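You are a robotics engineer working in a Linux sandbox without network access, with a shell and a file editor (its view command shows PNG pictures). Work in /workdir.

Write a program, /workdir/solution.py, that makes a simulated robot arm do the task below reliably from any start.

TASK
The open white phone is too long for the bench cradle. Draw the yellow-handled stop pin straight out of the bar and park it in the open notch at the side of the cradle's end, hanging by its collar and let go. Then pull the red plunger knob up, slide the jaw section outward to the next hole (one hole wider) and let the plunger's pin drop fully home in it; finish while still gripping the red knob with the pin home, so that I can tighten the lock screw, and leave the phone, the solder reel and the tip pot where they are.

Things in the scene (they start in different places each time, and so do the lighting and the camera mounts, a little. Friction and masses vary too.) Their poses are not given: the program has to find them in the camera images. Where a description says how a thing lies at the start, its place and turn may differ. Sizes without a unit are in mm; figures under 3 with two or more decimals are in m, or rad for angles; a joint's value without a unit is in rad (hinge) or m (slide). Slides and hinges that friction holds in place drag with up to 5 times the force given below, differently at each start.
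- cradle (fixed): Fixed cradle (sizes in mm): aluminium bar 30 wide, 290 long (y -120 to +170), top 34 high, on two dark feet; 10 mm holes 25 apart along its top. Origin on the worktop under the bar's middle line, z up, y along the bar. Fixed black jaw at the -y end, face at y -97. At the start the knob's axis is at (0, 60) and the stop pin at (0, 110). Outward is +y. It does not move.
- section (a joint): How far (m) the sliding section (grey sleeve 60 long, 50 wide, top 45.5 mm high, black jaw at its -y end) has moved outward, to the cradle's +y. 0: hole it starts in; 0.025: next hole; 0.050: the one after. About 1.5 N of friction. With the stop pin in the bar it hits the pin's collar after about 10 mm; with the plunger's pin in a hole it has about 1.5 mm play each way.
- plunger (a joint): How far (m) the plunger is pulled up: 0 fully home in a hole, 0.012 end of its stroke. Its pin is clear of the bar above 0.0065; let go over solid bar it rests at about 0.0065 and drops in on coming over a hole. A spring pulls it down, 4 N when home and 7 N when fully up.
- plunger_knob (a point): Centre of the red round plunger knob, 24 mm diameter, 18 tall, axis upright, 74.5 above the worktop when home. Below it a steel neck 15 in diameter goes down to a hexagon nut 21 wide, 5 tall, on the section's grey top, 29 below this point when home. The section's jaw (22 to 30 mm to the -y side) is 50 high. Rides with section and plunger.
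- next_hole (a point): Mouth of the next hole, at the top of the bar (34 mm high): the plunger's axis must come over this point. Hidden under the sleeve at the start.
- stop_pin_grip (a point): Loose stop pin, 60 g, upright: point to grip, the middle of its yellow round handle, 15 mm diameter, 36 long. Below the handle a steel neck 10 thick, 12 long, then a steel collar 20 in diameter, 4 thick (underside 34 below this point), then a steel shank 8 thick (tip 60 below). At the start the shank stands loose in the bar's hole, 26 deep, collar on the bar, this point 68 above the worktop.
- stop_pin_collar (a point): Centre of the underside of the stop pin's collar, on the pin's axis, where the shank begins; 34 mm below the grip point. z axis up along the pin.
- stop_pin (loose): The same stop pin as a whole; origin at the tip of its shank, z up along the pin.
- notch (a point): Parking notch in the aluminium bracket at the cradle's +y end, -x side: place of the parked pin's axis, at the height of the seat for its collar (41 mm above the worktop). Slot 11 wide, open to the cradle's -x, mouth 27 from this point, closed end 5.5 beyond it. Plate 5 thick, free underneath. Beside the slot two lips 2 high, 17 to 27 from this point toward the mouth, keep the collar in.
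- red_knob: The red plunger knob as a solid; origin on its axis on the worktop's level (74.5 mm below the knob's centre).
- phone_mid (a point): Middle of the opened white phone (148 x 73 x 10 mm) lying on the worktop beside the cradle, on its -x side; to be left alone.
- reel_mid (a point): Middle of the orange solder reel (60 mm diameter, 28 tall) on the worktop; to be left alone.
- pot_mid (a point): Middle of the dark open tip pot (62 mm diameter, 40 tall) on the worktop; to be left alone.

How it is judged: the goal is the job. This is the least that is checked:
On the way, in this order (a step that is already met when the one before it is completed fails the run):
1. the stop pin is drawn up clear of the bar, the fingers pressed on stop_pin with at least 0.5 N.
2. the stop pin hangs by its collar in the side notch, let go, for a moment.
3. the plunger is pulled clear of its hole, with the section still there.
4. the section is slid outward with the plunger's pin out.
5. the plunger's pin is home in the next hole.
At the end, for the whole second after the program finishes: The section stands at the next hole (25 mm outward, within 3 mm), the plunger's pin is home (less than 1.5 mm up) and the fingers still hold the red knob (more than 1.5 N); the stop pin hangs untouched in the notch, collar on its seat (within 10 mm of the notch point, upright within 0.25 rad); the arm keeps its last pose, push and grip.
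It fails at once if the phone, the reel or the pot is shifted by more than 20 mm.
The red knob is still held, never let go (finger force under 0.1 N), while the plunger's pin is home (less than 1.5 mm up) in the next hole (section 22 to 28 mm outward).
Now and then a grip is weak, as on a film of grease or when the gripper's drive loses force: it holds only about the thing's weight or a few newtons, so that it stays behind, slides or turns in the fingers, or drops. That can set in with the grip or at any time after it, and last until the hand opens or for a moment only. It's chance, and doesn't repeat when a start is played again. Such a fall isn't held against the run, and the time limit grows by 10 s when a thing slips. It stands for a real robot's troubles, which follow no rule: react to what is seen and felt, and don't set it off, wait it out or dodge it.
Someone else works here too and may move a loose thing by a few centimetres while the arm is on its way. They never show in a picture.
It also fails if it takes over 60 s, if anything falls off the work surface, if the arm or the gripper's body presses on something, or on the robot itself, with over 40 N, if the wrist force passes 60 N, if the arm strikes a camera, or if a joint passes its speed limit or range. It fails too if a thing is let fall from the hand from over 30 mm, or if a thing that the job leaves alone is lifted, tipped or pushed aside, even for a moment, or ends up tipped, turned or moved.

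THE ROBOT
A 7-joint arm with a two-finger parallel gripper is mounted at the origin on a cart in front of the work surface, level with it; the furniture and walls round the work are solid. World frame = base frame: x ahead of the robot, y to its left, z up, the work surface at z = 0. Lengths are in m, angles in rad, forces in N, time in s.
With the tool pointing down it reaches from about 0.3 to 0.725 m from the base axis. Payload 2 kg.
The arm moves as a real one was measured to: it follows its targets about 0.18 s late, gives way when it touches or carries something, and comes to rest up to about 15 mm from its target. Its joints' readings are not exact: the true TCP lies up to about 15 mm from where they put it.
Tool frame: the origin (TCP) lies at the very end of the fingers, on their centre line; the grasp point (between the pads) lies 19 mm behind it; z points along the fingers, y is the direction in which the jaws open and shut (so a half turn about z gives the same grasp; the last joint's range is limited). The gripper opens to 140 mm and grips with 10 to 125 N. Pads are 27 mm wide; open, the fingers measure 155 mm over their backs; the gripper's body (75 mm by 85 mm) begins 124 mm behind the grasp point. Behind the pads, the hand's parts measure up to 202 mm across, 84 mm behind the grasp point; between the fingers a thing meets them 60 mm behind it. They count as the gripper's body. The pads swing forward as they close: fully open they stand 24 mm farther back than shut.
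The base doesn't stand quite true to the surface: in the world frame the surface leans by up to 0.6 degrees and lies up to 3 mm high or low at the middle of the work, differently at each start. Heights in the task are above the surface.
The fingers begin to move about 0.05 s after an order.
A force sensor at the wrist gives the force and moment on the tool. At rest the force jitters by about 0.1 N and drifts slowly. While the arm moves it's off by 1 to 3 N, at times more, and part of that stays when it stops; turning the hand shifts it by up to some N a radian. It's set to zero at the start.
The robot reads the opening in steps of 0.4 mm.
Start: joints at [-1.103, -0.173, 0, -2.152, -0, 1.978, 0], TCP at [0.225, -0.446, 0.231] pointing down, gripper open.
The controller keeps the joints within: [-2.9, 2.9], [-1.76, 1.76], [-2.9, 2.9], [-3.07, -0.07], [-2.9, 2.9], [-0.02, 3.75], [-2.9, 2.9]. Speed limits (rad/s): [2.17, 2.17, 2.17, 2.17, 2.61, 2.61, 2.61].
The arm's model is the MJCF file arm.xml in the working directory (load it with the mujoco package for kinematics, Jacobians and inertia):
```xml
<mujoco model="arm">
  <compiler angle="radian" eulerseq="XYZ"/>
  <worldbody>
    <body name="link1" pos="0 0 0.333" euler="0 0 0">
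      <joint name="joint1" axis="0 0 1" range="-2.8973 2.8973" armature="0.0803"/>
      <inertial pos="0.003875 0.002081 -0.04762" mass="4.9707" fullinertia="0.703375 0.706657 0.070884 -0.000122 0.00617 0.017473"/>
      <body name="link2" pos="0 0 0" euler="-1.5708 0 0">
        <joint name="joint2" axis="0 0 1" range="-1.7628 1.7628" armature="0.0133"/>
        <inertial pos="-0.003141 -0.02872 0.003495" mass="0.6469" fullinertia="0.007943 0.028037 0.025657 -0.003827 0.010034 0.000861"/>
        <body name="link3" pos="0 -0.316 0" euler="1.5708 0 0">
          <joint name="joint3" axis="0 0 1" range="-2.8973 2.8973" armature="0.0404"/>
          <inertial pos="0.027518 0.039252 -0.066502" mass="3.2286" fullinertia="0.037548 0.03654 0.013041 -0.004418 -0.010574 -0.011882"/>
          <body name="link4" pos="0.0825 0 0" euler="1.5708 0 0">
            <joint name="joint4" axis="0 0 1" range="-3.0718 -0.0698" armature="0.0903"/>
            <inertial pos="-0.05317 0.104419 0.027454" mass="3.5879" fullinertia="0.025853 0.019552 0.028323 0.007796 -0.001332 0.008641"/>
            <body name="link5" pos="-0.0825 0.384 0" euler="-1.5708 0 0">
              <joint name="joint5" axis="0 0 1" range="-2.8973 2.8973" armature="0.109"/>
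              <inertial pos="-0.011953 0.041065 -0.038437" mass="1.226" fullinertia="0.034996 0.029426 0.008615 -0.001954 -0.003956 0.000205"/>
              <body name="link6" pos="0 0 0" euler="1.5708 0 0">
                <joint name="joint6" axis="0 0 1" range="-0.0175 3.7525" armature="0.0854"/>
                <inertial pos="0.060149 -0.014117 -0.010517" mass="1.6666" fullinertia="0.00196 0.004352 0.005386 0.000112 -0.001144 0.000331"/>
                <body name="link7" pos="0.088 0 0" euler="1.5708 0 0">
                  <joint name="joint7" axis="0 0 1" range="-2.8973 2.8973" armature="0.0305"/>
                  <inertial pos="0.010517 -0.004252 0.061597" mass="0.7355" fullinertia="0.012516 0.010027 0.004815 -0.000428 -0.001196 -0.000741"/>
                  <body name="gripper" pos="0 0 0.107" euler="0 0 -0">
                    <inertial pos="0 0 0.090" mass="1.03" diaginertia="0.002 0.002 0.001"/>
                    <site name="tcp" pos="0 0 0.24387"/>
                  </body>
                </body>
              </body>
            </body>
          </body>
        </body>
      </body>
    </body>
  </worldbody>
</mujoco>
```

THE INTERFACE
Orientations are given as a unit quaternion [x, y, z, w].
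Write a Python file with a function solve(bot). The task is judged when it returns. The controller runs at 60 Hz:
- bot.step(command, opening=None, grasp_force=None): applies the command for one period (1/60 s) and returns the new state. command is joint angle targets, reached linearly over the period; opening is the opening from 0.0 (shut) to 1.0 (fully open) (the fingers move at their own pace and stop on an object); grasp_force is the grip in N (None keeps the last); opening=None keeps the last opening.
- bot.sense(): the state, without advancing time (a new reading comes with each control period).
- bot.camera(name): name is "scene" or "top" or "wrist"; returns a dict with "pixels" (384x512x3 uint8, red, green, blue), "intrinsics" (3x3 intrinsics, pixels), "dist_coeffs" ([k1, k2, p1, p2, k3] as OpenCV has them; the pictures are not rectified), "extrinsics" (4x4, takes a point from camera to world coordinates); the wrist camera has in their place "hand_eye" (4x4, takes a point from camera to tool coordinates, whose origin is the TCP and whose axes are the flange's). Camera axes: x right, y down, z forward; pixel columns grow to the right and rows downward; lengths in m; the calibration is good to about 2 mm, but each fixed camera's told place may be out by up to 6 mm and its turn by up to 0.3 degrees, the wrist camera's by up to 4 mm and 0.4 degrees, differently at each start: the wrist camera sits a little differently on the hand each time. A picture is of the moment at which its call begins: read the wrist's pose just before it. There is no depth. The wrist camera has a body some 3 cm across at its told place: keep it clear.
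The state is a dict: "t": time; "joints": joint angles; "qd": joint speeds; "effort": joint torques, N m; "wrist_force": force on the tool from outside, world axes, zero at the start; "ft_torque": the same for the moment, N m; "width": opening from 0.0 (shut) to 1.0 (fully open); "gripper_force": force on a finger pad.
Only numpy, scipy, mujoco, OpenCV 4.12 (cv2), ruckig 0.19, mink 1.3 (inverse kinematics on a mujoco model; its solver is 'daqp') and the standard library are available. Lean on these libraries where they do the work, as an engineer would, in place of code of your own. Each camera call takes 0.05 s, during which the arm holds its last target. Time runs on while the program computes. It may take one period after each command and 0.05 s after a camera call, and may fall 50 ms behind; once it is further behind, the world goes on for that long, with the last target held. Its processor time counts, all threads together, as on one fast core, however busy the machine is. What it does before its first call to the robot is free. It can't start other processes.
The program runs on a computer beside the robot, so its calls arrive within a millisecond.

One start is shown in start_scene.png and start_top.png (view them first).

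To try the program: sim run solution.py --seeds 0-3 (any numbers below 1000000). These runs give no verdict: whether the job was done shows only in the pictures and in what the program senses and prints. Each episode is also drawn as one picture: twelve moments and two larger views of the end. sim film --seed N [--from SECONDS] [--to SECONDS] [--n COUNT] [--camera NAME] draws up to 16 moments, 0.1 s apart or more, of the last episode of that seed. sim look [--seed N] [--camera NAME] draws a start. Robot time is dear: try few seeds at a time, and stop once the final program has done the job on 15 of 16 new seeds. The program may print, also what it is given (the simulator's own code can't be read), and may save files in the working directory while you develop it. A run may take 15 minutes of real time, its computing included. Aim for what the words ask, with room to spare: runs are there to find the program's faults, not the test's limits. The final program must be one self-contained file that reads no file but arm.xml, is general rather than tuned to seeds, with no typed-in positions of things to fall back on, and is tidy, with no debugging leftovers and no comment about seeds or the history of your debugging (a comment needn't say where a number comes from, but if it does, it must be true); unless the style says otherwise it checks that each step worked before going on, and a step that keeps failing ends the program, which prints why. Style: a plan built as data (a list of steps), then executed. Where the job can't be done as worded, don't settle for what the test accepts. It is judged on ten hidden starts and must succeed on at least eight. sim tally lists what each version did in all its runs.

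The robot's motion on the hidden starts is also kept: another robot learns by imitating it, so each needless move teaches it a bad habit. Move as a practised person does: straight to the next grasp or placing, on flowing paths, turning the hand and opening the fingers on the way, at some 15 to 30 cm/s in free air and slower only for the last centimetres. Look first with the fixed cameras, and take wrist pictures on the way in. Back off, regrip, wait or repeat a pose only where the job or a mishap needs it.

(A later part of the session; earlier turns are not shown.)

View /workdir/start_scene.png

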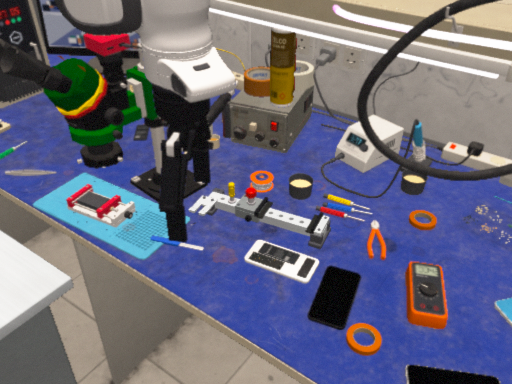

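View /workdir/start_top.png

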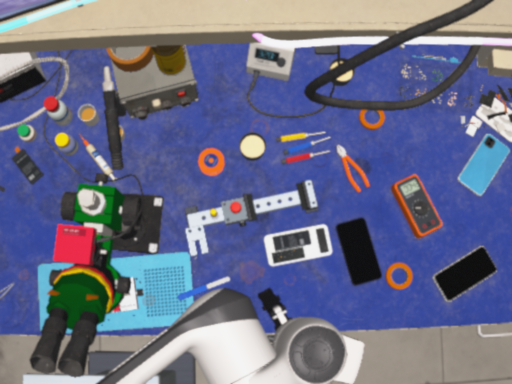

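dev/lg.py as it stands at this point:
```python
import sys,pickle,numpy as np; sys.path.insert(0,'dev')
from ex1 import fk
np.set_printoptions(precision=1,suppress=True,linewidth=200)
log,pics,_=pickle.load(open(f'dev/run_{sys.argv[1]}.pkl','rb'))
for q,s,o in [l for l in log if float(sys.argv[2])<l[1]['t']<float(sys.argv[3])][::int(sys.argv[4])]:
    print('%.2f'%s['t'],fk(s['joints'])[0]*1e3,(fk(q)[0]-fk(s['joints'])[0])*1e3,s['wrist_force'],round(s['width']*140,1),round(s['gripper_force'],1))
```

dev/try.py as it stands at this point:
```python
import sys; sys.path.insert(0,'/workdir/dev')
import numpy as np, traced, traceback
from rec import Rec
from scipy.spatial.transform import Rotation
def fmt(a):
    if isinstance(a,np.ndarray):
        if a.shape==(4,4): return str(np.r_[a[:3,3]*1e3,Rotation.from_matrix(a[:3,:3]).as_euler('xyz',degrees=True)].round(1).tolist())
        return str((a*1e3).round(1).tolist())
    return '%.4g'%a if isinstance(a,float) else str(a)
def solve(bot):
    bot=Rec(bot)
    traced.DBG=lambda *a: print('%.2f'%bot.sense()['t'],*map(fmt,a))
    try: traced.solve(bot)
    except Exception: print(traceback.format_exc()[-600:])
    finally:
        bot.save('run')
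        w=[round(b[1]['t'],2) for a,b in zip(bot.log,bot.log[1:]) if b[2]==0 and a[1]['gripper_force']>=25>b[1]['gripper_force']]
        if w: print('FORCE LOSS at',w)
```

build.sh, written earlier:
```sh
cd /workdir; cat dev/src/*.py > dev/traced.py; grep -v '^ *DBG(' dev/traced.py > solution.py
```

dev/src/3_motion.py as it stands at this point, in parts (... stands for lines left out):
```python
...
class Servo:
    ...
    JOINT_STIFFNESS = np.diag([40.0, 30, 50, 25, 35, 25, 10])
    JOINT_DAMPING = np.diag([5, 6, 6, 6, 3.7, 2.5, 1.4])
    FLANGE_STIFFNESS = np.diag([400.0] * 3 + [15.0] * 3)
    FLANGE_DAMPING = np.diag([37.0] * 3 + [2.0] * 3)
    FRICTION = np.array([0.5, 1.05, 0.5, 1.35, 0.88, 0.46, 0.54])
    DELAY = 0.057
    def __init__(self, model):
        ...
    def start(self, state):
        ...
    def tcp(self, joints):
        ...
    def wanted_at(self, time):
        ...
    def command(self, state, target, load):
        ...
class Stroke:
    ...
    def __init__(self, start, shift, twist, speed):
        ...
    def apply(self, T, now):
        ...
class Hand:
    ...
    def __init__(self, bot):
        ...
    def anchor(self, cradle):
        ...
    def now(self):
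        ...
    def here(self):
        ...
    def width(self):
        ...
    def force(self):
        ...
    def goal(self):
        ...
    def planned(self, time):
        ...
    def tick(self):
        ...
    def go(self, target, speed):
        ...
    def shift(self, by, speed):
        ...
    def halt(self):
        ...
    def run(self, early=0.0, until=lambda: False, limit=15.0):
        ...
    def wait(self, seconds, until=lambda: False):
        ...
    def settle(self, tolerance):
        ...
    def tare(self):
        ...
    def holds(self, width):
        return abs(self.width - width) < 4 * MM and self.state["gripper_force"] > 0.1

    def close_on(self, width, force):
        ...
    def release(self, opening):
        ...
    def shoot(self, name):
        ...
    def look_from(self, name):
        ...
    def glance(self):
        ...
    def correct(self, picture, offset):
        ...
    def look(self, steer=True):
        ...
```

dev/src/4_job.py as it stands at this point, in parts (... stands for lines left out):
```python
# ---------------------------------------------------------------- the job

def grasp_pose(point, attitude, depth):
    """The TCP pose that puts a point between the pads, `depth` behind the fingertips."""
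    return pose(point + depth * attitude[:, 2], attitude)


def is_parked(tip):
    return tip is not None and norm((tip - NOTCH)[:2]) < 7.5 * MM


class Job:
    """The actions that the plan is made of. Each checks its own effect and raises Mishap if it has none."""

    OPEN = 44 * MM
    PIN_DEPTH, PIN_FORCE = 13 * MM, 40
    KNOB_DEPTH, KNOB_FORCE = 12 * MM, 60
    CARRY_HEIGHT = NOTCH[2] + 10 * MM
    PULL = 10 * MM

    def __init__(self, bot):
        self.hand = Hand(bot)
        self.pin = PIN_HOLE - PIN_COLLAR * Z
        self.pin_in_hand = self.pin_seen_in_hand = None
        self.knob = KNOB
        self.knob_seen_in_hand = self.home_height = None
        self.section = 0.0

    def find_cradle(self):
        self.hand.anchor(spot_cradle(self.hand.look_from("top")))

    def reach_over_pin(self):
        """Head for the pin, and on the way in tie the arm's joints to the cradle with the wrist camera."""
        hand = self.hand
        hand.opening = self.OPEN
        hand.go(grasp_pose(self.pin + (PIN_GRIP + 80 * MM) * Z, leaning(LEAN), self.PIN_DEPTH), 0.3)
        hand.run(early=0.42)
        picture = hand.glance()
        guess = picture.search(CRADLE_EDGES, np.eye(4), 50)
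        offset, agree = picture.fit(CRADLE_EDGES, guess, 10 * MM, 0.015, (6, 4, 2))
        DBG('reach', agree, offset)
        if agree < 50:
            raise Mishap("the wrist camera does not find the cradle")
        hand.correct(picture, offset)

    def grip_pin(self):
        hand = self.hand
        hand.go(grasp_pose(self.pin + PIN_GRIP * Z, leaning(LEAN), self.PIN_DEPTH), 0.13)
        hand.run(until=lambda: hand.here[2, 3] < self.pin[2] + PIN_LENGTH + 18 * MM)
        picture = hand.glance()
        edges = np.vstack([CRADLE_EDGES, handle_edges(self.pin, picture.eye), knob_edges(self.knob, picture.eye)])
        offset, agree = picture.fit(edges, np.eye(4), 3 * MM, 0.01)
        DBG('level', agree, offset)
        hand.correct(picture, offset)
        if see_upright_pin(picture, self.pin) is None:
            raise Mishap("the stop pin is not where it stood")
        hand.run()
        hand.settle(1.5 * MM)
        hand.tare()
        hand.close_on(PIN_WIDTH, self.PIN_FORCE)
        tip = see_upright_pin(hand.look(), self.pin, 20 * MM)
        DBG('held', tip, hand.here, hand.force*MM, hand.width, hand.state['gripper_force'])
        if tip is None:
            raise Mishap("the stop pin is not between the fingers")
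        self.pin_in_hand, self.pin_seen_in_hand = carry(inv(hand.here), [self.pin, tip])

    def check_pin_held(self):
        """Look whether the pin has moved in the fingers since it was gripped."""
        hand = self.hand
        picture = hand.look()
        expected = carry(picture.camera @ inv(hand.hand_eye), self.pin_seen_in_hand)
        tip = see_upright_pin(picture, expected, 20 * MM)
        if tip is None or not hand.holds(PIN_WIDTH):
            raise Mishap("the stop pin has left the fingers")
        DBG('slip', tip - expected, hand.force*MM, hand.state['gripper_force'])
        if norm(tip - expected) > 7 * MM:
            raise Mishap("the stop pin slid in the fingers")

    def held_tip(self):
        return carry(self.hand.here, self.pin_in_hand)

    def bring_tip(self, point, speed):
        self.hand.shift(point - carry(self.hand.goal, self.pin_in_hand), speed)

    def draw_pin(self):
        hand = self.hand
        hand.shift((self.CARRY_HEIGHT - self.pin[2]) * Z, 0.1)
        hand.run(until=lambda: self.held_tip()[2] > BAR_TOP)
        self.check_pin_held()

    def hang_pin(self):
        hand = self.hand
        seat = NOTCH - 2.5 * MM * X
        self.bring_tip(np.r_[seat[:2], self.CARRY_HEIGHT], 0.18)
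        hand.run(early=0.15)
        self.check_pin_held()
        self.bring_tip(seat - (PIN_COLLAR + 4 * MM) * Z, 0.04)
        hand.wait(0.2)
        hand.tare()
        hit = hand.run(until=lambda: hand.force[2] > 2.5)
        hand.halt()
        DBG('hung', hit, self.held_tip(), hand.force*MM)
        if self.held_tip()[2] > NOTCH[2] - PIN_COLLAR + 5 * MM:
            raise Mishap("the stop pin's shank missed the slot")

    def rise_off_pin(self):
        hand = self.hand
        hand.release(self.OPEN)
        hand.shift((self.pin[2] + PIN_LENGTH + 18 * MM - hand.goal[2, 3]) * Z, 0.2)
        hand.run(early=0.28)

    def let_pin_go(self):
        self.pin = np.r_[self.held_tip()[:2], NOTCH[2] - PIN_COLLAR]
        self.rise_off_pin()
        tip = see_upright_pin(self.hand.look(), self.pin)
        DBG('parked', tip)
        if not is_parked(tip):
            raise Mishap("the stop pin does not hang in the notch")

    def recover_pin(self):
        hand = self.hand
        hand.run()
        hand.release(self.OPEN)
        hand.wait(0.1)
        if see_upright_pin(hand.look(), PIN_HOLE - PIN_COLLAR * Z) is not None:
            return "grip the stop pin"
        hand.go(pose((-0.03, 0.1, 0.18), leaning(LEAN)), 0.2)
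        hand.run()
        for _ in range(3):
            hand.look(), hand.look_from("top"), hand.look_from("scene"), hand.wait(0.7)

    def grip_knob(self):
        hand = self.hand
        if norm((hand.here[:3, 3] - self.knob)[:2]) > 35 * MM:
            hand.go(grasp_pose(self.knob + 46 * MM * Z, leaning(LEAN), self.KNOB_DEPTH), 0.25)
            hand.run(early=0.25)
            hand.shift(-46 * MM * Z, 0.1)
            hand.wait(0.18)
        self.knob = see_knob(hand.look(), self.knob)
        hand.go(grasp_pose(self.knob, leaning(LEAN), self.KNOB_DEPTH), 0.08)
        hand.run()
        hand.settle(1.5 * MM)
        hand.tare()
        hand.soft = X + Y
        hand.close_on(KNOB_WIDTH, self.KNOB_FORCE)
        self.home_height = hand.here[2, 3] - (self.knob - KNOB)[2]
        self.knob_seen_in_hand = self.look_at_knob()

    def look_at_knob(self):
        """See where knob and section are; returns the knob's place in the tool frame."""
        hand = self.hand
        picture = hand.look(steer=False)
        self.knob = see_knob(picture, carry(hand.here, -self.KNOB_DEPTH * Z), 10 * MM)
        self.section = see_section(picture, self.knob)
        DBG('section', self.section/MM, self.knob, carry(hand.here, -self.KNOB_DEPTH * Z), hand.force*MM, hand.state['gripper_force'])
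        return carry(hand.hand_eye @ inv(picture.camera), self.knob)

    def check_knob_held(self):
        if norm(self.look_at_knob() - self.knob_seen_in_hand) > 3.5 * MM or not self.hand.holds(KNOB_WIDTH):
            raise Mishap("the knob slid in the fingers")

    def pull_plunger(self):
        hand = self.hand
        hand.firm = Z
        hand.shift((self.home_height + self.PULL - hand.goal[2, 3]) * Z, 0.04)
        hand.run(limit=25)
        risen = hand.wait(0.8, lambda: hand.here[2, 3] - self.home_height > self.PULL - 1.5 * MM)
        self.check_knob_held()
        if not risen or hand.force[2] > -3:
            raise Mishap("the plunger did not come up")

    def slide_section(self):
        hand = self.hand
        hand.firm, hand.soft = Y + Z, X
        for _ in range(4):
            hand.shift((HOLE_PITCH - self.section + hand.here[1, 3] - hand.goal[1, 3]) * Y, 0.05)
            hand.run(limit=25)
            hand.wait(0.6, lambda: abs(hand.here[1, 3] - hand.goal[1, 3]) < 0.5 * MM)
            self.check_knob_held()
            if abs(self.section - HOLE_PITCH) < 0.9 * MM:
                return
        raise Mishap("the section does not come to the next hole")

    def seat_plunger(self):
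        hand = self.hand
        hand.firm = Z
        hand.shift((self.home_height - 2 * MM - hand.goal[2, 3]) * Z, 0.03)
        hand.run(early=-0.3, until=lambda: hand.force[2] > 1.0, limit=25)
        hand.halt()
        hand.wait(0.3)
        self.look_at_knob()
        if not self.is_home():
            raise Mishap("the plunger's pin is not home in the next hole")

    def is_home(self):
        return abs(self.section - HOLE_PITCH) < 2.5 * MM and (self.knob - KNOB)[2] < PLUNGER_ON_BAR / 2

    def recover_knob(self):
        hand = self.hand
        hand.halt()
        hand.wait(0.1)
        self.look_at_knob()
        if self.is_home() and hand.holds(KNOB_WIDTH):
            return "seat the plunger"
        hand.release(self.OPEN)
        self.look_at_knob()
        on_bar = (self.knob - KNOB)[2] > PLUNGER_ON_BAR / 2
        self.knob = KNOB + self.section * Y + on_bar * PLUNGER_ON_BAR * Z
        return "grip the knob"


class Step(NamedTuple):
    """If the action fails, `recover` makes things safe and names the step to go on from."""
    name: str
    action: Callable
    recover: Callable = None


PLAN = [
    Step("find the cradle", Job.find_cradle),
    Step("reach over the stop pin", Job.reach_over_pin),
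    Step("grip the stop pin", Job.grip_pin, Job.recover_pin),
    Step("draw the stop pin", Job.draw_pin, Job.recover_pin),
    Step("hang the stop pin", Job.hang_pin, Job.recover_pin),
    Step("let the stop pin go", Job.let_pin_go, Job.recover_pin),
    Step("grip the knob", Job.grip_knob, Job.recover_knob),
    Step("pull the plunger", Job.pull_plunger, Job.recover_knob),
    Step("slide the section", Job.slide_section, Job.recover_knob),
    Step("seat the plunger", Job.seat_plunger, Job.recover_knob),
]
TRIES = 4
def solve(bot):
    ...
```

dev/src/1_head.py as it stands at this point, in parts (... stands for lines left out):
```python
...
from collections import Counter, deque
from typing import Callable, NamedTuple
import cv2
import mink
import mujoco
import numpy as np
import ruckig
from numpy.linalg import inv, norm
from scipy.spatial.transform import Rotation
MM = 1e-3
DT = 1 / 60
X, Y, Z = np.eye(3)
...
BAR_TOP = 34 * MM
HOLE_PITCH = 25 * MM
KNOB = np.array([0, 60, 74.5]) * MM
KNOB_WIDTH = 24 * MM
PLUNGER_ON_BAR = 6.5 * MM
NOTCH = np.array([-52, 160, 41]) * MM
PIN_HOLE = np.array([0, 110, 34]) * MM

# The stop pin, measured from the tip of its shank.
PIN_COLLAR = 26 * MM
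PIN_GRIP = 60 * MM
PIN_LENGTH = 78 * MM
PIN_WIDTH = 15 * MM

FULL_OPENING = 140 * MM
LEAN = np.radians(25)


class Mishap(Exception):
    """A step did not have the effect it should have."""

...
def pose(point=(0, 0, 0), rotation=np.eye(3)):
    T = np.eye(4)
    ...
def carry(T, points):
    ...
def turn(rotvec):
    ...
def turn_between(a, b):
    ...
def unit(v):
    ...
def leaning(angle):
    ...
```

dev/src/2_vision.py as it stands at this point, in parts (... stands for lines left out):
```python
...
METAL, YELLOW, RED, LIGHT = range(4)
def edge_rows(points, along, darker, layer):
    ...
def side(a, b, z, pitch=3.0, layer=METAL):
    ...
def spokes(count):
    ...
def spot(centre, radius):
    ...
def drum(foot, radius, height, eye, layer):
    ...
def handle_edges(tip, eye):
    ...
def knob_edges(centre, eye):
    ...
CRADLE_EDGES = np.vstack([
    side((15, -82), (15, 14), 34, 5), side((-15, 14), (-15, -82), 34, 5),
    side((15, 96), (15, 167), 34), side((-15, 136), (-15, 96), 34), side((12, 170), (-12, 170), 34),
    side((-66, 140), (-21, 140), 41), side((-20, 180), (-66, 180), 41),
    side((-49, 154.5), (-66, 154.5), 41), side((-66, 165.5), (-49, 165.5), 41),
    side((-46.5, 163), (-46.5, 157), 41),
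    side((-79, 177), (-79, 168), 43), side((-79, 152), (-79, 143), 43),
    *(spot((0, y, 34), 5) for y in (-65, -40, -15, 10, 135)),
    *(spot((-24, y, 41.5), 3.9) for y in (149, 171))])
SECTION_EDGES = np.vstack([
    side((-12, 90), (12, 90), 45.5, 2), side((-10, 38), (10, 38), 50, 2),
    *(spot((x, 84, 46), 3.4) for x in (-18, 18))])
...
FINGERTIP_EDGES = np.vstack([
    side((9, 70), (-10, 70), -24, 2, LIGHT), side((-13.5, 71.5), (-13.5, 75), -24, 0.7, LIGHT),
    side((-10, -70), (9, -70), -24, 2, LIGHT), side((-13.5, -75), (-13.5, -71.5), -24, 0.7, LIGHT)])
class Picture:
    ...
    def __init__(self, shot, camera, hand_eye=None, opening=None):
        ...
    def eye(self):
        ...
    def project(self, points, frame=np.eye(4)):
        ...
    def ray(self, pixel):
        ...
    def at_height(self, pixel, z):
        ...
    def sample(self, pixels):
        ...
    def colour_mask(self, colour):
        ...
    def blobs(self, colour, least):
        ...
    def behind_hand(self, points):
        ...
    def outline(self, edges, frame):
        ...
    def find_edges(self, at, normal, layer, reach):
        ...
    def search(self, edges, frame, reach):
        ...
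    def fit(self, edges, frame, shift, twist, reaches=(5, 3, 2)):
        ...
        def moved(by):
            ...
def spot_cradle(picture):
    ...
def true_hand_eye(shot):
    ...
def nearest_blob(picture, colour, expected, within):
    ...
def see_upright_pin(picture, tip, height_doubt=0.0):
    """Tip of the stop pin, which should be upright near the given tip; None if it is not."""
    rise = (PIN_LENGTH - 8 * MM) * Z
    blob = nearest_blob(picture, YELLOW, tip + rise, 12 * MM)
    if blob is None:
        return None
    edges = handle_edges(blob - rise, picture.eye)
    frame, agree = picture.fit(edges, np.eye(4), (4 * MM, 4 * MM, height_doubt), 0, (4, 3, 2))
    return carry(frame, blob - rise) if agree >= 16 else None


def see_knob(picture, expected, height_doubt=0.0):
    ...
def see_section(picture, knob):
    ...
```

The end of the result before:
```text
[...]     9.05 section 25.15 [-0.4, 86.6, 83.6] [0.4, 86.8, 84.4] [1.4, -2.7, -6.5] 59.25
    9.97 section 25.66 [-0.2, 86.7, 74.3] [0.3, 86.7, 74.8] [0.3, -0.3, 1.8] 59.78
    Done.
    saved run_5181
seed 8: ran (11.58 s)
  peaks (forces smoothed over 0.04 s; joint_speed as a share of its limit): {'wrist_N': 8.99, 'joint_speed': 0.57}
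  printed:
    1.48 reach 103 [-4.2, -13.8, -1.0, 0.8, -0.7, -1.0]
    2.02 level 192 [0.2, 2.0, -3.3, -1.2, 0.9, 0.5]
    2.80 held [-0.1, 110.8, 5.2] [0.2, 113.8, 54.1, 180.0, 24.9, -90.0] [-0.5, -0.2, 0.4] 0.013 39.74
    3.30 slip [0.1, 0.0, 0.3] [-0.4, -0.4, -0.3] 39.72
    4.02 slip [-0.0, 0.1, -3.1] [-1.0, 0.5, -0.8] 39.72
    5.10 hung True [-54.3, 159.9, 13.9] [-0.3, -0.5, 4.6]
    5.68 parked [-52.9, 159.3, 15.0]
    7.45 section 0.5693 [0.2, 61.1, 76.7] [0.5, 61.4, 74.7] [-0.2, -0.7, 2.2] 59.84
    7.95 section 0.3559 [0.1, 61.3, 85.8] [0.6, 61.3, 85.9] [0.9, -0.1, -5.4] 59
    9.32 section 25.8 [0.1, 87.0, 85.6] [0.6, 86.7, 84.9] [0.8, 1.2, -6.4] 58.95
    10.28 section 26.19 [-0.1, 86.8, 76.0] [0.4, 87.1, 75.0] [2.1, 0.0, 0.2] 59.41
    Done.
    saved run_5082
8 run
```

```bash
cd /workdir; python3 dev/lg.py 9306 7.2 10.1 4; echo; python3 dev/lg.py 7058 7.7 9 4; echo; python3 dev/lg.py 7058 0 7.2 6
```

```text
7.22 [ 498.5 -392.2   57.6] [-5.8 -2.5 -6.7] [ 0.7 -1.7  4.3] 20.6 60.4
7.33 [ 498.4 -392.2   57.5] [-8.1 -0.9 -9.1] [ 0.3 -0.7  1.6] 20.6 60.0
7.40 [ 498.4 -392.2   57.6] [-4.5  0.4  7.6] [ 0.5 -0.8  2.4] 20.6 60.1
7.47 [ 498.4 -392.3   57.8] [ 0.8  5.5 16.5] [ 1.5 -0.3 -3. ] 20.6 59.7
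7.53 [ 498.5 -392.2   57.9] [ 1.7  6.4 27.1] [ 1.5 -0.8 -5.2] 20.6 59.5
7.60 [ 498.5 -392.2   59.1] [ 2.2  7.2 32.3] [ 1.2 -1.  -6.2] 20.6 59.5
7.67 [ 498.5 -392.2   62.6] [ 2.5  7.2 23.9] [ 0.9 -1.1 -6.4] 20.6 59.4
7.73 [ 498.4 -392.2   66.7] [ 2.3  6.9 17.3] [ 1.3 -0.6 -6. ] 20.6 59.3
7.85 [ 498.4 -392.2   69. ] [-2.  13.2 11.6] [ 1.3 -0.6 -7.5] 20.6 59.3
7.92 [ 498.4 -392.1   68.8] [-1.3 20.4 12.3] [ 1.7 -1.5 -6.8] 20.6 59.3
7.98 [ 498.6 -391.8   67.6] [-2.4 30.  14.7] [ 0.9 -3.3 -6.9] 20.6 59.4
8.05 [ 498.6 -389.6   66.4] [-2.2 34.4 17. ] [ 1.7 -4.1 -7. ] 20.6 59.4
8.12 [ 498.7 -384.2   66.4] [-2.5 25.9 15.6] [ 1.5 -3.4 -6.7] 20.6 59.4
8.18 [ 498.8 -378.9   67. ] [-2.7 18.5 14.2] [ 1.1 -2.  -7.2] 20.6 59.4
8.25 [ 498.9 -376.4   67.1] [-2.7 21.8 14.5] [ 0.8 -1.8 -7.2] 20.6 59.4
8.32 [ 498.9 -374.8   67.2] [-2.5 26.6 13.6] [ 1.5 -3.  -6.8] 20.6 59.4
8.38 [ 499.  -371.9   67.5] [-1.3 22.2 12. ] [ 1.5 -3.2 -6.3] 20.6 59.4
8.45 [ 499.  -368.4   67.5] [-0.1 13.2 12.5] [ 1.7 -1.8 -6.9] 20.6 59.4
8.52 [ 499.1 -366.6   67.1] [ 1.9  6.4 15. ] [ 1.5 -1.4 -7.2] 20.6 59.4
8.58 [ 499.2 -366.6   67. ] [ 3.1  2.8 15.9] [ 0.5 -0.9 -7. ] 20.6 59.2
8.65 [ 499.2 -366.6   67.1] [ 2.5 -0.4 16.1] [ 0.3 -0.8 -7. ] 20.6 59.2
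8.72 [ 499.2 -366.6   67.1] [ 2.1 -2.8 16.3] [ 0.4 -0.5 -7.2] 20.6 59.2
8.78 [ 499.2 -366.7   67.1] [ 1.5 -5.6 16.1] [ 0.2  0.1 -7.1] 20.6 59.2
8.85 [ 499.2 -366.8   67.2] [ 0.2 -8.5 15.6] [ 0.3  0.9 -7.2] 20.6 59.1
8.92 [ 499.2 -366.9   67.2] [ -0.9 -11.1  15.4] [ 0.5  1.7 -7.2] 20.6 59.2
8.98 [ 499.1 -367.1   67.2] [ -1.7 -12.5  15.3] [ 1.   1.9 -7.3] 20.6 59.2
9.10 [ 499.1 -368.1   67.6] [-2.  -4.2 14.1] [ 1.3  1.9 -7.3] 20.6 59.2
9.17 [ 499.1 -368.5   67.7] [-5.  -0.3 -2.4] [ 1.2  1.  -6.9] 20.6 59.2
9.23 [ 498.9 -368.2   67.2] [-4.6 -1.7 -4.4] [ 1.9 -0.3 -6.4] 20.6 59.3
9.30 [ 499.  -368.2   65.1] [-5.  -2.  -2.5] [ 1.6 -0.7 -5.9] 20.6 59.4
9.37 [ 499.1 -368.3   62.4] [-5.1 -1.6 -0.9] [ 1.2 -0.5 -5.9] 20.6 59.4
9.43 [ 499.1 -368.2   60.2] [-5.5 -1.8 -1.3] [ 1.1 -0.7 -5.5] 20.6 59.5
9.50 [ 499.1 -368.2   58.7] [-5.8 -1.8 -3.9] [ 1.4 -0.8 -4.7] 20.6 59.4
9.57 [ 499.1 -368.2   57.7] [-6.4 -2.3 -2.1] [ 0.9 -1.7  5.2] 20.6 60.4
9.63 [ 499.1 -368.2   57.7] [ -8.   -2.8 -11.8] [ 0.2 -0.3 -0.9] 20.6 59.8
9.70 [ 499.  -368.3   57.6] [ -8.   -2.5 -12.9] [ 0.8 -0.5  1.6] 20.6 60.0
9.77 [ 499.  -368.2   57.6] [-7.3 -3.6 -0.1] [ 1.1 -0.6  3.2] 20.6 60.1
9.83 [ 499.  -368.3   57.7] [-4.3 -0.4  0.5] [ 1.  -0.3  0.7] 20.6 59.9
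9.90 [ 499.  -368.2   57.7] [-3.2  0.8  1.9] [ 0.9 -0.7  1.2] 20.6 60.0
9.97 [ 499.  -368.2   57.7] [-3.1  0.7  3.3] [ 1.  -0.6  0.6] 20.6 59.9

7.75 [ 450.  -349.2   70.6] [ 2.8  8.1 14.4] [ 1.2 -1.5 -6.6] 20.6 58.9
7.82 [ 450.  -349.1   70.6] [ 2.1 14.7 10.8] [ 1.7 -1.9 -7.3] 20.6 58.9
7.88 [ 450.1 -348.9   70.2] [ 1.7 24.4 11.6] [ 1.3 -3.5 -6.6] 20.6 59.0
7.95 [ 450.1 -348.6   68.9] [ 2.3 36.1 15. ] [ 0.8 -6.8 -7.1] 20.6 59.2
8.02 [ 450.1 -348.    68. ] [ 3.3 53.1 17.2] [ 1.4 -9.4 -6.9] 20.6 59.3
8.08 [ 450.8 -344.3   68.6] [ 1.6 53.9 14.1] [  0.8 -10.6  -6.4] 20.6 59.3
8.15 [ 451.9 -337.4   69.1] [ 0.7 42.2 13. ] [ 1.9 -9.8 -6.7] 20.6 59.3
8.22 [ 453.  -331.2   69. ] [-0.3 32.6 13.8] [ 1.6 -7.9 -7.4] 20.6 59.3
8.28 [ 453.6 -328.2   68.7] [ 0.6 31.4 15.2] [ 1.1 -7.7 -7.1] 20.6 59.2
8.35 [ 453.8 -327.1   68.9] [ 2.1 32.6 14. ] [ 1.5 -8.3 -6.8] 20.6 59.3
8.42 [ 454.  -326.4   69.6] [ 2.5 34.3 12.6] [ 1.2 -8.4 -6.7] 20.6 59.2
8.48 [ 454.  -325.8   69.6] [ 7.1 31.6 11.8] [ 1.7 -9.1 -7. ] 20.6 59.3
8.55 [ 454.3 -325.1   69.6] [11.4 25.5 11.1] [ 0.3 -8.2 -6.8] 20.6 59.2
8.67 [ 454.4 -324.7   68.9] [ 9.4 27.7 14.2] [ 0.3 -8.5 -6.6] 20.6 59.3
8.73 [ 454.4 -324.5   68.1] [ 1.5 34.7 17.4] [ 0.8 -8.9 -7.6] 20.6 59.3
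8.80 [ 454.4 -324.1   68.3] [ 2.2 32.3 16. ] [ 1.2 -8.6 -6.8] 20.6 59.3
8.92 [ 454.5 -323.5   69.5] [ 5.7 10.4 11.9] [ 0.4 -8.4 -6.5] 20.6 59.2
8.98 [ 454.7 -324.    69.6] [ 5.   8.5 -0.8] [-0.9 -5.2 -6.7] 20.6 59.1

0.12 [ 225.7 -446.6  232.1] [ 0.5 -0.8  0.4] [ 0.1  0.1 -0.1] 140.1 0.0
0.22 [ 225.7 -446.6  232.1] [13.9  3.  -2. ] [-0.3 -0.3 -0.5] 126.0 0.0
0.32 [ 227.4 -445.3  231.7] [27.9 10.  -9.5] [-1.1 -0.7  0.6] 101.1 0.0
0.42 [ 235.1 -439.8  229. ] [ 38.9  16.4 -15.5] [-1.4 -0.   0.8] 76.2 0.0
0.52 [ 250.2 -429.5  222.7] [ 45.8  21.  -17.3] [-1.  -0.   0.5] 50.9 0.0
0.62 [ 271.1 -415.5  214. ] [ 47.8  23.7 -15.8] [-1.  -0.7  0.2] 44.0 0.0
0.72 [ 295.5 -399.   204.2] [ 44.8  21.9 -14.1] [ 0.5 -0.7 -0.1] 44.0 0.0
0.82 [ 318.7 -382.9  194.5] [ 47.9  25.3 -15. ] [ 0.9  0.1 -0.2] 44.0 0.0
0.92 [ 341.5 -367.2  185.4] [ 47.5  24.9 -17.4] [0.2 0.2 0. ] 44.0 0.0
1.02 [ 363.7 -352.3  176.5] [ 51.1  28.6 -18.1] [-1.4 -0.9  1.4] 44.0 0.0
1.12 [ 388.4 -335.2  166.6] [ 45.5  22.4 -17.1] [-0.6 -0.8  1.4] 44.0 0.0
1.22 [ 411.9 -318.7  156.3] [ 48.2  18.1 -12.6] [-0.1 -0.1  0.7] 44.0 0.0
1.37 [ 442.  -299.   143.8] [31.3 10.2 -9.7] [ 2.7 -1.  -0.8] 44.0 0.0
1.47 [ 453.9 -291.1  138. ] [ 15.9  -9.4 -23.5] [1.8 0.1 0.6] 44.0 0.0
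1.57 [ 459.2 -292.   128.1] [  0.   -8.1 -29. ] [ 1.2 -0.2  0.4] 44.0 0.0
1.67 [ 458.9 -297.5  114.2] [ -5.3  -5.7 -28.5] [ 1.1 -1.1 -0.1] 44.0 0.0
1.77 [ 457.5 -300.8  100.1] [  4.    2.3 -24.7] [ 0.1 -2.   0.6] 44.0 0.0
1.92 [ 457.3 -301.2   81.9] [  6.9   4.8 -35.3] [ 0.9 -0.9  0.9] 44.0 0.0
2.02 [ 457.7 -300.7   68.2] [  8.1   5.6 -19.2] [ 0.8 -1.4  1. ] 44.0 0.0
2.12 [ 458.1 -298.7   55.1] [ 5.8  0.8 -1.3] [ 0.9 -0.8 -1.7] 44.0 0.0
2.22 [ 458.7 -299.    50.2] [3.4 3.4 0.2] [ 0.6 -1.2 -0.8] 44.0 0.0
2.32 [ 458.9 -299.    50.2] [2.1 2.3 0.1] [ 0.5 -0.9 -0.1] 41.5 0.0
2.42 [ 458.8 -299.    50.2] [1.3 1.9 2.4] [ 0.5 -1.1  0.2] 17.3 0.0
2.52 [ 459.  -299.3   50.7] [-0.9  4.   2.7] [ 0.5 -1.1 -0. ] 13.0 39.7
2.67 [ 458.9 -299.4   50.7] [-3.6 13.8 15.2] [ 0.9 -1.3 -0.5] 13.0 39.7
2.77 [ 458.2 -298.3   52.9] [ 5.1  2.3 25.5] [ 0.6 -1.3 -1.6] 13.0 39.7
2.87 [ 458.7 -298.3   60.1] [-4.9  1.1 23.4] [ 0.3 -1.2 -1.4] 13.0 39.7
2.97 [ 458.5 -298.    70.5] [-3.6 -0.1 21. ] [ 1.1 -1.7 -0.2] 13.0 39.7
3.12 [ 458.3 -297.3   85.2] [-3.6 -2.3  9.7] [ 0.4 -1.3 -0.1] 13.0 39.7
3.22 [ 458.2 -297.5   92.8] [-12.1  16.1   6.8] [ 1.7 -1.3  0.6] 13.0 39.7
3.32 [ 455.9 -295.9   96.1] [-22.1  28.4   2.5] [ 1.2 -2.6  1.2] 13.0 39.7
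3.42 [ 449.2 -287.4   95.5] [-28.6  33.9   1.9] [ 0.6 -2.3 -0.5] 13.0 39.7
3.52 [ 438.6 -273.9   94.6] [-26.7  30.8   1.7] [ 0.9 -1.  -0.7] 13.0 39.7
3.62 [ 427.5 -259.9   94.6] [-18.7  22.5  -0.1] [-0.3 -0.5 -0.9] 13.0 39.7
3.72 [ 418.1 -248.5   94.9] [-3.8  9.  -1.6] [ 0.2  0.3 -0.6] 13.0 39.7
3.87 [ 412.9 -242.2   94.7] [10.6 -3.7 -7.3] [ 0.5 -0.9 -0.5] 13.0 39.7
3.97 [ 413.1 -242.1   94. ] [ -1.1  -1.  -15.8] [ 0.6 -1.2  0.7] 13.0 39.7
4.07 [ 413.5 -241.9   90.3] [  6.1   2.9 -11. ] [ 0.7 -0.9 -0.2] 13.0 39.7
4.17 [ 414.  -242.6   85.8] [  4.9   4.9 -10. ] [ 0.7 -1.3 -0.4] 13.0 39.7
4.27 [ 413.7 -242.3   81.8] [ 5.9  3.7 -9.9] [ 0.6 -0.9 -0.5] 13.0 39.7
4.37 [ 413.9 -242.4   78.1] [  4.9   4.2 -10.8] [ 1.1 -1.  -0.2] 13.0 39.7
4.47 [ 413.8 -242.3   74.3] [  5.6   3.8 -11.1] [ 0.5 -0.5 -0.2] 13.0 39.7
4.57 [ 413.7 -242.2   70.3] [  5.4   3.8 -11.1] [ 0.7 -0.9 -0.3] 13.0 39.7
4.67 [ 413.7 -242.2   66.2] [  5.6   3.4 -10.8] [ 0.9 -0.8 -0.5] 13.0 39.7
4.77 [ 413.8 -242.2   62.2] [  5.3   3.5 -10.8] [ 0.3 -0.9 -0.4] 13.0 39.7
4.87 [ 413.8 -242.1   58.2] [ 5.6  3.1 -6.9] [ 0.2 -0.7 -0.4] 13.0 39.7
4.97 [ 414.6 -242.2   58. ] [-2.6  5.2  4.3] [ 0.4 -0.9 -0.2] 18.8 0.0
5.07 [ 414.3 -241.8   58. ] [-4.8 -2.4  8. ] [ 0.4 -0.8  0.1] 42.6 0.0
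5.17 [ 413.8 -242.    58.9] [-4.6 -3.6 26.6] [ 0.8 -1.1 -0.5] 44.0 0.0
5.27 [ 413.9 -241.7   65.3] [-6.7 -5.  32.9] [ 0.6 -0.9 -1.4] 44.0 0.0
5.37 [ 414.3 -242.3   78.9] [-7.6 -2.3 27.4] [ 0.8 -1.  -0.4] 44.0 0.0
5.52 [ 413.6 -242.1  100. ] [-6.7 -3.8  7.5] [ 0.4 -1.1  1.3] 44.0 0.0
5.62 [ 413.4 -242.2  107.1] [  4.7 -18.6  -6.9] [ 0.7 -0.6  0.8] 44.0 0.0
5.72 [ 414.5 -246.   108.7] [ 11.1 -37.3  -7.2] [0.2 0.9 0.5] 44.0 0.0
5.82 [ 419.1 -258.6  108.8] [ 15.3 -47.1  -8.6] [0.1 0.  1.3] 44.0 0.0
5.92 [ 425.6 -278.   108.7] [ 23.5 -48.   -3.6] [-0.1 -0.4  1.6] 44.0 0.0
6.02 [ 434.1 -300.   107.1] [ 19.1 -47.1   2.5] [ 0.7 -1.3 -0.5] 44.0 0.0
6.12 [ 442.5 -320.9  106.7] [  9.9 -32.9   1.7] [ 1.6 -1.  -0.6] 44.0 0.0
6.22 [ 446.8 -339.4  108.8] [ 6.  -7.2 -6.4] [ 0.6 -3.   1. ] 44.0 0.0
6.32 [ 448.8 -346.9  108.3] [  6.3  -6.9 -21.3] [ 0.  -2.4  0.9] 44.0 0.0
6.47 [ 451.8 -347.7   97.7] [ -9.1  -2.3 -27.5] [ 1.5 -1.4  0.2] 44.0 0.0
6.57 [ 450.9 -347.3   86.9] [ -4.5  -8.  -25.5] [ 1.3 -0.9  0.1] 44.0 0.0
6.67 [ 449.5 -349.1   75.7] [ -2.2  -0.5 -21.4] [ 0.8 -1.3  0.2] 44.0 0.0
6.77 [ 449.7 -349.1   66.5] [ -3.6  -3.8 -12.4] [ 0.1 -1.6 -0.3] 44.0 0.0
6.87 [ 449.8 -348.7   60.3] [-3.8 -3.5 -5.2] [ 0.6 -0.6 -1.4] 44.0 0.0
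6.97 [ 450.1 -348.9   59.1] [-5.  -2.5 -7.5] [ 0.6 -1.   0.3] 44.0 0.0
7.07 [ 450.  -348.9   59. ] [-5.1 -2.1 -5.5] [ 0.5 -1.  -0. ] 26.0 0.0
7.17 [ 449.9 -349.1   59.3] [-5.9 -0.4 -6.1] [ 0.1 -0.8  0.4] 20.6 59.5
```

```bash
cd /workdir; cat > dev/sub.py <<'E'
def sub(f,*pairs):
    s=open(f).read()
    for a,b in pairs:
        assert s.count(a)==1,a
        s=s.replace(a,b)
    open(f,'w').write(s)
def between(f,a,b,new):
    s=open(f).read();i=s.index(a);j=s.index(b,i) if b else len(s);open(f,'w').write(s[:i]+new+s[j:])
E
python3 - <<'E'
import sys;sys.path.insert(0,'dev')
from sub import *
sub('dev/src/3_motion.py',("abs(self.width - width) < 4 * MM and","-6 * MM < self.width - width < 2 * MM and"))
f='dev/src/4_job.py'
sub(f,("12 * MM, 60","12 * MM, 50"),("self.knob_seen_in_hand = self.home_height = None","self.knob_seen_in_hand = self.knob_seen_home = self.home_height = None"))
between(f,"    def check_pin_held","    def held_tip",'''    def pin_slip(self):
        """How far the pin's handle is seen to have moved in the fingers since it was gripped."""
        hand = self.hand
        picture = hand.look()
        expected = carry(picture.camera @ inv(hand.hand_eye), self.pin_seen_in_hand)
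        tip = see_upright_pin(picture, expected, 20 * MM)
        if tip is None or not hand.holds(PIN_WIDTH):
            raise Mishap("the stop pin has left the fingers")
        DBG('slip', tip - expected, hand.force*MM, hand.state['gripper_force'])
        return tip - expected

''')
between(f,"    def draw_pin","class Step",'''    def lower_pin(self, seat_height):
        """Lower the pin until something bears it, but no further than just past the collar's seat."""
        hand = self.hand
        hand.shift((seat_height - PIN_COLLAR - 4 * MM - carry(hand.goal, self.pin_in_hand)[2]) * Z, 0.04)
        hand.wait(0.2)
        hand.tare()
        hand.run(until=lambda: hand.force[2] > 2.5)
        hand.halt()

    def draw_pin(self):
        hand = self.hand
        hand.shift((self.CARRY_HEIGHT - self.pin[2]) * Z, 0.1)
        hand.run(until=lambda: self.held_tip()[2] > BAR_TOP or hand.grip_is_weak)
        if norm(self.pin_slip()) > 5 * MM or hand.grip_is_weak:
            raise Mishap("the grip on the stop pin gave way")

    def hang_pin(self):
        """Carry the pin over the slot and lower it; if its tip lands beside the slot, feel to either side."""
        hand = self.hand
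        over_slot = np.r_[NOTCH[:2], self.CARRY_HEIGHT] - 2.5 * MM * X
        self.bring_tip(over_slot, 0.18)
        hand.run(early=0.15)
        # A pin that has turned between the pads swings its tip the other way, four times as far as its top.
        swing = -4 * self.pin_slip()[1]
        if abs(swing) > 2 * MM:
            over_slot += np.clip(swing, -10 * MM, 10 * MM) * Y
        for aside in np.array([0, 2, -2, 4, -4, 6, -6]) * MM:
            if aside or abs(swing) > 2 * MM:
                hand.shift((self.CARRY_HEIGHT - self.held_tip()[2]) * Z, 0.08)
                hand.run(early=0.15)
                self.bring_tip(over_slot + aside * Y, 0.05)
                hand.run()
            self.lower_pin(NOTCH[2])
            collar = self.held_tip()[2] + self.pin_slip()[2] + PIN_COLLAR
            DBG('hung', self.held_tip(), collar, hand.force*MM)
            if collar < NOTCH[2] + PIN_COLLAR / 3:
                return
        raise Mishap("the stop pin's shank does not find the slot")

    def rise_off_pin(self):
        hand = self.hand
        hand.release(self.OPEN)
        hand.shift(max(self.CLEAR_HEIGHT - hand.goal[2, 3], 0) * Z, 0.2)
        hand.run(early=0.28)

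    def let_pin_go(self):
        self.rise_off_pin()
        if see_upright_pin(self.hand.look(), PARKED_TIP) is None:
            raise Mishap("the stop pin does not hang in the notch")

    def recover_pin(self):
        hand = self.hand
        hand.halt()
        if hand.holds(PIN_WIDTH) and self.pin_in_hand is not None:
            if norm((self.held_tip() - self.pin)[:2]) > 4 * MM:
                raise Mishap("there is no safe place to let the stop pin go")
            self.lower_pin(self.pin[2] + PIN_COLLAR)
        hand.release(self.OPEN)
        hand.wait(0.15)
        picture = hand.look()
        if see_upright_pin(picture, PARKED_TIP) is not None:
            return "let the stop pin go"
        if see_upright_pin(picture, self.pin) is not None:
            return "grip the stop pin"
        hand.opening = 0.1
        for x in (-0.07, 0.01):
            hand.go(pose((x, 0.12, 0.18), leaning(LEAN)), 0.2)
            hand.run()
            hand.look(), hand.look_from("top"), hand.look_from("scene"), hand.wait(0.7)
        raise Mishap("fallen")

    def grip_knob(self):
        hand = self.hand
        if norm((hand.here[:3, 3] - self.knob)[:2]) > 45 * MM:
            hand.go(grasp_pose(self.knob + 46 * MM * Z, leaning(LEAN), self.KNOB_DEPTH), 0.25)
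            hand.run(early=0.25)
            hand.shift(-46 * MM * Z, 0.1)
            hand.wait(0.18)
        self.knob = see_knob(hand.look(), self.knob)
        hand.go(grasp_pose(self.knob, leaning(LEAN), self.KNOB_DEPTH), 0.08)
        hand.run()
        hand.settle(1.5 * MM)
        hand.tare()
        hand.soft = X + Y
        hand.close_on(KNOB_WIDTH, self.KNOB_FORCE)
        self.home_height = hand.here[2, 3] - (self.knob - KNOB)[2]
        self.knob_seen_in_hand = self.look_at_knob()

    def look_at_knob(self):
        """See where section and plunger stand; returns the knob's place in the tool frame.

        The knob's height shows in its size, and counts from the first look, when the plunger is still home.
        """
        hand = self.hand
        picture = hand.look(steer=False)
        knob = see_knob(picture, carry(hand.here, -self.KNOB_DEPTH * Z), 10 * MM)
        if self.knob_seen_home is None:
            self.knob_seen_home = knob
        self.section, self.plunger = see_section(picture, knob), (knob - self.knob_seen_home)[2]
        DBG('section', self.section/MM, 'plunger', self.plunger/MM, carry(hand.here, -self.KNOB_DEPTH * Z), hand.force*MM, hand.state['gripper_force'])
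        return carry(hand.hand_eye @ inv(picture.camera), knob)

    def check_knob_held(self):
        if norm(self.look_at_knob() - self.knob_seen_in_hand) > 5 * MM or not self.hand.holds(KNOB_WIDTH):
            raise Mishap("the knob slid in the fingers")

    def pull_plunger(self):
        hand = self.hand
        hand.firm = Z
        hand.shift((self.home_height + self.PULL - hand.goal[2, 3]) * Z, 0.03)
        hand.run(limit=25)
        risen = hand.wait(0.8, lambda: hand.here[2, 3] - self.home_height > self.PULL - 1.5 * MM)
        self.check_knob_held()
        if not risen or hand.force[2] > -3:
            raise Mishap("the plunger did not come up")

    def slide_section(self):
        """Slide until the joints say that the next hole is reached, then look, and make up any difference."""
        hand = self.hand
        hand.firm, hand.soft = Y + Z, X
        for _ in range(4):
            way = np.sign(HOLE_PITCH - self.section)
            stop = hand.here[1, 3] + HOLE_PITCH - self.section
            hand.shift((stop + way * 0.5 * MM - hand.goal[1, 3]) * Y, 0.035)
            hand.run(early=-0.8, until=lambda: way * (stop - hand.here[1, 3]) < 0.6 * MM or hand.grip_is_weak, limit=25)
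            hand.halt()
            self.check_knob_held()
            if abs(self.section - HOLE_PITCH) < 1.1 * MM:
                return
        raise Mishap("the section does not come to the next hole")

    def seat_plunger(self):
        hand = self.hand
        hand.firm, hand.soft = Z, X
        hand.shift((self.home_height - 2 * MM - hand.goal[2, 3]) * Z, 0.03)
        hand.run(early=-0.3, until=lambda: hand.force[2] > 1.0, limit=25)
        hand.halt()
        hand.wait(0.3)
        self.look_at_knob()
        felt_home = hand.here[2, 3] - self.home_height < 1.5 * MM and self.plunger < 0.75 * PLUNGER_ON_BAR
        if not (self.at_next_hole() and hand.holds(KNOB_WIDTH) and (felt_home or self.plunger < PLUNGER_ON_BAR / 2)):
            raise Mishap("the plunger's pin is not home in the next hole")

    def at_next_hole(self):
        return abs(self.section - HOLE_PITCH) < 2.7 * MM

    def recover_knob(self):
        """Take a fresh grip, except at the next hole: there the pin may be home, so the knob stays held."""
        hand = self.hand
        hand.halt()
        hand.wait(0.1)
        self.look_at_knob()
        if self.at_next_hole() and hand.holds(KNOB_WIDTH):
            hand.firm = Y + Z
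            hand.shift((HOLE_PITCH - self.section) * Y, 0.02)
            hand.run(early=-0.4, limit=25)
            return "seat the plunger"
        hand.release(self.OPEN)
        hand.halt()
        hand.wait(0.1)
        self.look_at_knob()
        from_hole = min(abs(self.section), abs(self.section - HOLE_PITCH))
        on_bar = from_hole > 3 * MM or (from_hole > MM and self.plunger > PLUNGER_ON_BAR / 2)
        self.knob = KNOB + self.section * Y + on_bar * PLUNGER_ON_BAR * Z
        return "grip the knob"

    def check_pin_still_parked(self):
        if see_upright_pin(self.hand.look(steer=False), PARKED_TIP) is None:
            raise Mishap("the stop pin no longer hangs in the notch")


''')
between(f,"def is_parked","class Job","")
sub(f,("self.section = 0.0","self.section = self.plunger = 0.0"),("    PULL =","    CLEAR_HEIGHT = PARKED_TIP[2] + PIN_LENGTH + 18 * MM\n    PULL ="),
("np.r_[NOTCH[:2], self.CARRY_HEIGHT] - 2.5 * MM * X","np.r_[PARKED_TIP[:2], self.CARRY_HEIGHT]"),
("Job.seat_plunger, Job.recover_knob),\n",'Job.seat_plunger, Job.recover_knob),\n    Step("confirm the parked pin", Job.check_pin_still_parked),\n'))
between(f,"def solve",None,'''def execute(plan, job):
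    names = [step.name for step in plan]
    failures = Counter()
    index = 0
    while index < len(plan):
        step = plan[index]
        try:
            step.action(job)
            index += 1
        except Mishap as mishap:
            print(f"Could not {step.name}: {mishap}.")
            failures[step.name] += 1
            if failures[step.name] == TRIES:
                raise Mishap(f"'{step.name}' failed {TRIES} times") from mishap
            if step.recover:
                index = names.index(step.recover(job))


def solve(bot):
    cv2.setNumThreads(1)
    job = Job(bot)
    try:
        execute(PLAN, job)
        print(f"Done: stop pin parked, section {job.section / MM:.1f} mm outward, plunger home, knob held.")
    except Mishap as mishap:
        job.hand.halt()
        job.hand.wait(0.3)
        print(f"Giving up: {mishap}.")
''')
sub('dev/src/1_head.py',("PIN_WIDTH = 15 * MM\n","PIN_WIDTH = 15 * MM\nPARKED_TIP = NOTCH - 2.5 * MM * X - PIN_COLLAR * Z  # clear of both the slot's end and the lips\n"))
sub('dev/src/2_vision.py',("    return carry(frame, blob - rise) if agree >= 16 else None","    found = carry(frame, blob - rise)\n    DBG('  upright', found, agree) if height_doubt == 0 and tip[0] < -.03 else 0\n    return found if agree >= 16 and norm((found - tip)[:2]) < 7 * MM else None"))
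E
sh dev/build.sh; sim run dev/try.py --seeds 9-20 > dev/o1.txt; grep -v -E 'drawn|reach|level|held|slip' dev/o1.txt | sed 's/peaks.*limit)//'
```

```text
seed 9: ran (4.5 s)
  : {'wrist_N': 2.7, 'joint_speed': 0.38}
  printed:
    ep.action(job)
        ~~~~~~~~~~~^^^^^
      File "/workdir/dev/traced.py", line 666, in draw_pin
        ~~~~~~~~^^^^^^^^^^^^^^^^^^^^^^^^^^^^^^^^^^^^^^^^^^^^^^^^^^^^^^^^^^^^^^^^^
      File "/workdir/dev/traced.py", line 503, in run
        if until():
           ~~~~~^^
      File "/workdir/dev/traced.py", line 666, in <lambda>
                                                               ^^^^^^^^^^^^^^^^^
    AttributeError: 'Hand' object has no attribute 'grip_is_weak'
    
    saved run_6300
seed 10: ran (4.18 s)
  : {'wrist_N': 2.23, 'joint_speed': 0.41}
  printed:
    ep.action(job)
        ~~~~~~~~~~~^^^^^
      File "/workdir/dev/traced.py", line 666, in draw_pin
        ~~~~~~~~^^^^^^^^^^^^^^^^^^^^^^^^^^^^^^^^^^^^^^^^^^^^^^^^^^^^^^^^^^^^^^^^^
      File "/workdir/dev/traced.py", line 503, in run
        if until():
           ~~~~~^^
      File "/workdir/dev/traced.py", line 666, in <lambda>
                                                               ^^^^^^^^^^^^^^^^^
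    AttributeError: 'Hand' object has no attribute 'grip_is_weak'
    
    saved run_8914
seed 11: ran (4.38 s)
  : {'wrist_N': 3.31, 'joint_speed': 0.42}
  printed:
    ep.action(job)
        ~~~~~~~~~~~^^^^^
      File "/workdir/dev/traced.py", line 666, in draw_pin
        ~~~~~~~~^^^^^^^^^^^^^^^^^^^^^^^^^^^^^^^^^^^^^^^^^^^^^^^^^^^^^^^^^^^^^^^^^
      File "/workdir/dev/traced.py", line 503, in run
        if until():
           ~~~~~^^
      File "/workdir/dev/traced.py", line 666, in <lambda>
                                                               ^^^^^^^^^^^^^^^^^
    AttributeError: 'Hand' object has no attribute 'grip_is_weak'
    
    saved run_4042
seed 12: ran (4.17 s)
  : {'wrist_N': 2.16, 'joint_speed': 0.42}
  printed:
    ep.action(job)
        ~~~~~~~~~~~^^^^^
      File "/workdir/dev/traced.py", line 666, in draw_pin
        ~~~~~~~~^^^^^^^^^^^^^^^^^^^^^^^^^^^^^^^^^^^^^^^^^^^^^^^^^^^^^^^^^^^^^^^^^
      File "/workdir/dev/traced.py", line 503, in run
        if until():
           ~~~~~^^
      File "/workdir/dev/traced.py", line 666, in <lambda>
                                                               ^^^^^^^^^^^^^^^^^
    AttributeError: 'Hand' object has no attribute 'grip_is_weak'
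    
    saved run_7652
seed 13: ran (4.85 s)
  : {'wrist_N': 2.53, 'joint_speed': 0.35}
  printed:
    ep.action(job)
        ~~~~~~~~~~~^^^^^
      File "/workdir/dev/traced.py", line 666, in draw_pin
        ~~~~~~~~^^^^^^^^^^^^^^^^^^^^^^^^^^^^^^^^^^^^^^^^^^^^^^^^^^^^^^^^^^^^^^^^^
      File "/workdir/dev/traced.py", line 503, in run
        if until():
           ~~~~~^^
      File "/workdir/dev/traced.py", line 666, in <lambda>
                                                               ^^^^^^^^^^^^^^^^^
    AttributeError: 'Hand' object has no attribute 'grip_is_weak'
    
    saved run_4861
seed 14: ran (4.17 s)
  : {'wrist_N': 2.04, 'joint_speed': 0.42}
  printed:
    ep.action(job)
        ~~~~~~~~~~~^^^^^
      File "/workdir/dev/traced.py", line 666, in draw_pin
        ~~~~~~~~^^^^^^^^^^^^^^^^^^^^^^^^^^^^^^^^^^^^^^^^^^^^^^^^^^^^^^^^^^^^^^^^^
      File "/workdir/dev/traced.py", line 503, in run
        if until():
           ~~~~~^^
      File "/workdir/dev/traced.py", line 666, in <lambda>
                                                               ^^^^^^^^^^^^^^^^^
    AttributeError: 'Hand' object has no attribute 'grip_is_weak'
    
    saved run_2354
seed 15: ran (4.15 s)
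  : {'wrist_N': 2.77, 'joint_speed': 0.42}
  printed:
    ep.action(job)
        ~~~~~~~~~~~^^^^^
      File "/workdir/dev/traced.py", line 666, in draw_pin
        ~~~~~~~~^^^^^^^^^^^^^^^^^^^^^^^^^^^^^^^^^^^^^^^^^^^^^^^^^^^^^^^^^^^^^^^^^
      File "/workdir/dev/traced.py", line 503, in run
        if until():
           ~~~~~^^
      File "/workdir/dev/traced.py", line 666, in <lambda>
                                                               ^^^^^^^^^^^^^^^^^
    AttributeError: 'Hand' object has no attribute 'grip_is_weak'
    
    saved run_1018
seed 16: ran (4.1 s)
  : {'wrist_N': 2.06, 'joint_speed': 0.41}
  printed:
    ep.action(job)
        ~~~~~~~~~~~^^^^^
      File "/workdir/dev/traced.py", line 666, in draw_pin
        ~~~~~~~~^^^^^^^^^^^^^^^^^^^^^^^^^^^^^^^^^^^^^^^^^^^^^^^^^^^^^^^^^^^^^^^^^
      File "/workdir/dev/traced.py", line 503, in run
        if until():
           ~~~~~^^
      File "/workdir/dev/traced.py", line 666, in <lambda>
                                                               ^^^^^^^^^^^^^^^^^
    AttributeError: 'Hand' object has no attribute 'grip_is_weak'
    
    saved run_1268
seed 17: ran (4.05 s)
  : {'wrist_N': 2.02, 'joint_speed': 0.41}
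  printed:
    ep.action(job)
        ~~~~~~~~~~~^^^^^
      File "/workdir/dev/traced.py", line 666, in draw_pin
        ~~~~~~~~^^^^^^^^^^^^^^^^^^^^^^^^^^^^^^^^^^^^^^^^^^^^^^^^^^^^^^^^^^^^^^^^^
      File "/workdir/dev/traced.py", line 503, in run
        if until():
           ~~~~~^^
      File "/workdir/dev/traced.py", line 666, in <lambda>
                                                               ^^^^^^^^^^^^^^^^^
    AttributeError: 'Hand' object has no attribute 'grip_is_weak'
    
    saved run_4333
seed 18: ran (4.28 s)
  : {'wrist_N': 2.28, 'joint_speed': 0.42}
  printed:
    ep.action(job)
        ~~~~~~~~~~~^^^^^
      File "/workdir/dev/traced.py", line 666, in draw_pin
        ~~~~~~~~^^^^^^^^^^^^^^^^^^^^^^^^^^^^^^^^^^^^^^^^^^^^^^^^^^^^^^^^^^^^^^^^^
      File "/workdir/dev/traced.py", line 503, in run
        if until():
           ~~~~~^^
      File "/workdir/dev/traced.py", line 666, in <lambda>
                                                               ^^^^^^^^^^^^^^^^^
    AttributeError: 'Hand' object has no attribute 'grip_is_weak'
    
    saved run_7472
seed 19: ran (4.33 s)
  : {'wrist_N': 2.26, 'joint_speed': 0.41}
  printed:
    ep.action(job)
        ~~~~~~~~~~~^^^^^
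      File "/workdir/dev/traced.py", line 666, in draw_pin
        ~~~~~~~~^^^^^^^^^^^^^^^^^^^^^^^^^^^^^^^^^^^^^^^^^^^^^^^^^^^^^^^^^^^^^^^^^
      File "/workdir/dev/traced.py", line 503, in run
        if until():
           ~~~~~^^
      File "/workdir/dev/traced.py", line 666, in <lambda>
                                                               ^^^^^^^^^^^^^^^^^
    AttributeError: 'Hand' object has no attribute 'grip_is_weak'
    
    saved run_9147
seed 20: ran (4.18 s)
  : {'wrist_N': 2.32, 'joint_speed': 0.36}
  printed:
    ep.action(job)
        ~~~~~~~~~~~^^^^^
      File "/workdir/dev/traced.py", line 666, in draw_pin
        ~~~~~~~~^^^^^^^^^^^^^^^^^^^^^^^^^^^^^^^^^^^^^^^^^^^^^^^^^^^^^^^^^^^^^^^^^
      File "/workdir/dev/traced.py", line 503, in run
        if until():
           ~~~~~^^
      File "/workdir/dev/traced.py", line 666, in <lambda>
                                                               ^^^^^^^^^^^^^^^^^
    AttributeError: 'Hand' object has no attribute 'grip_is_weak'
    
    saved run_5567
12 run
```

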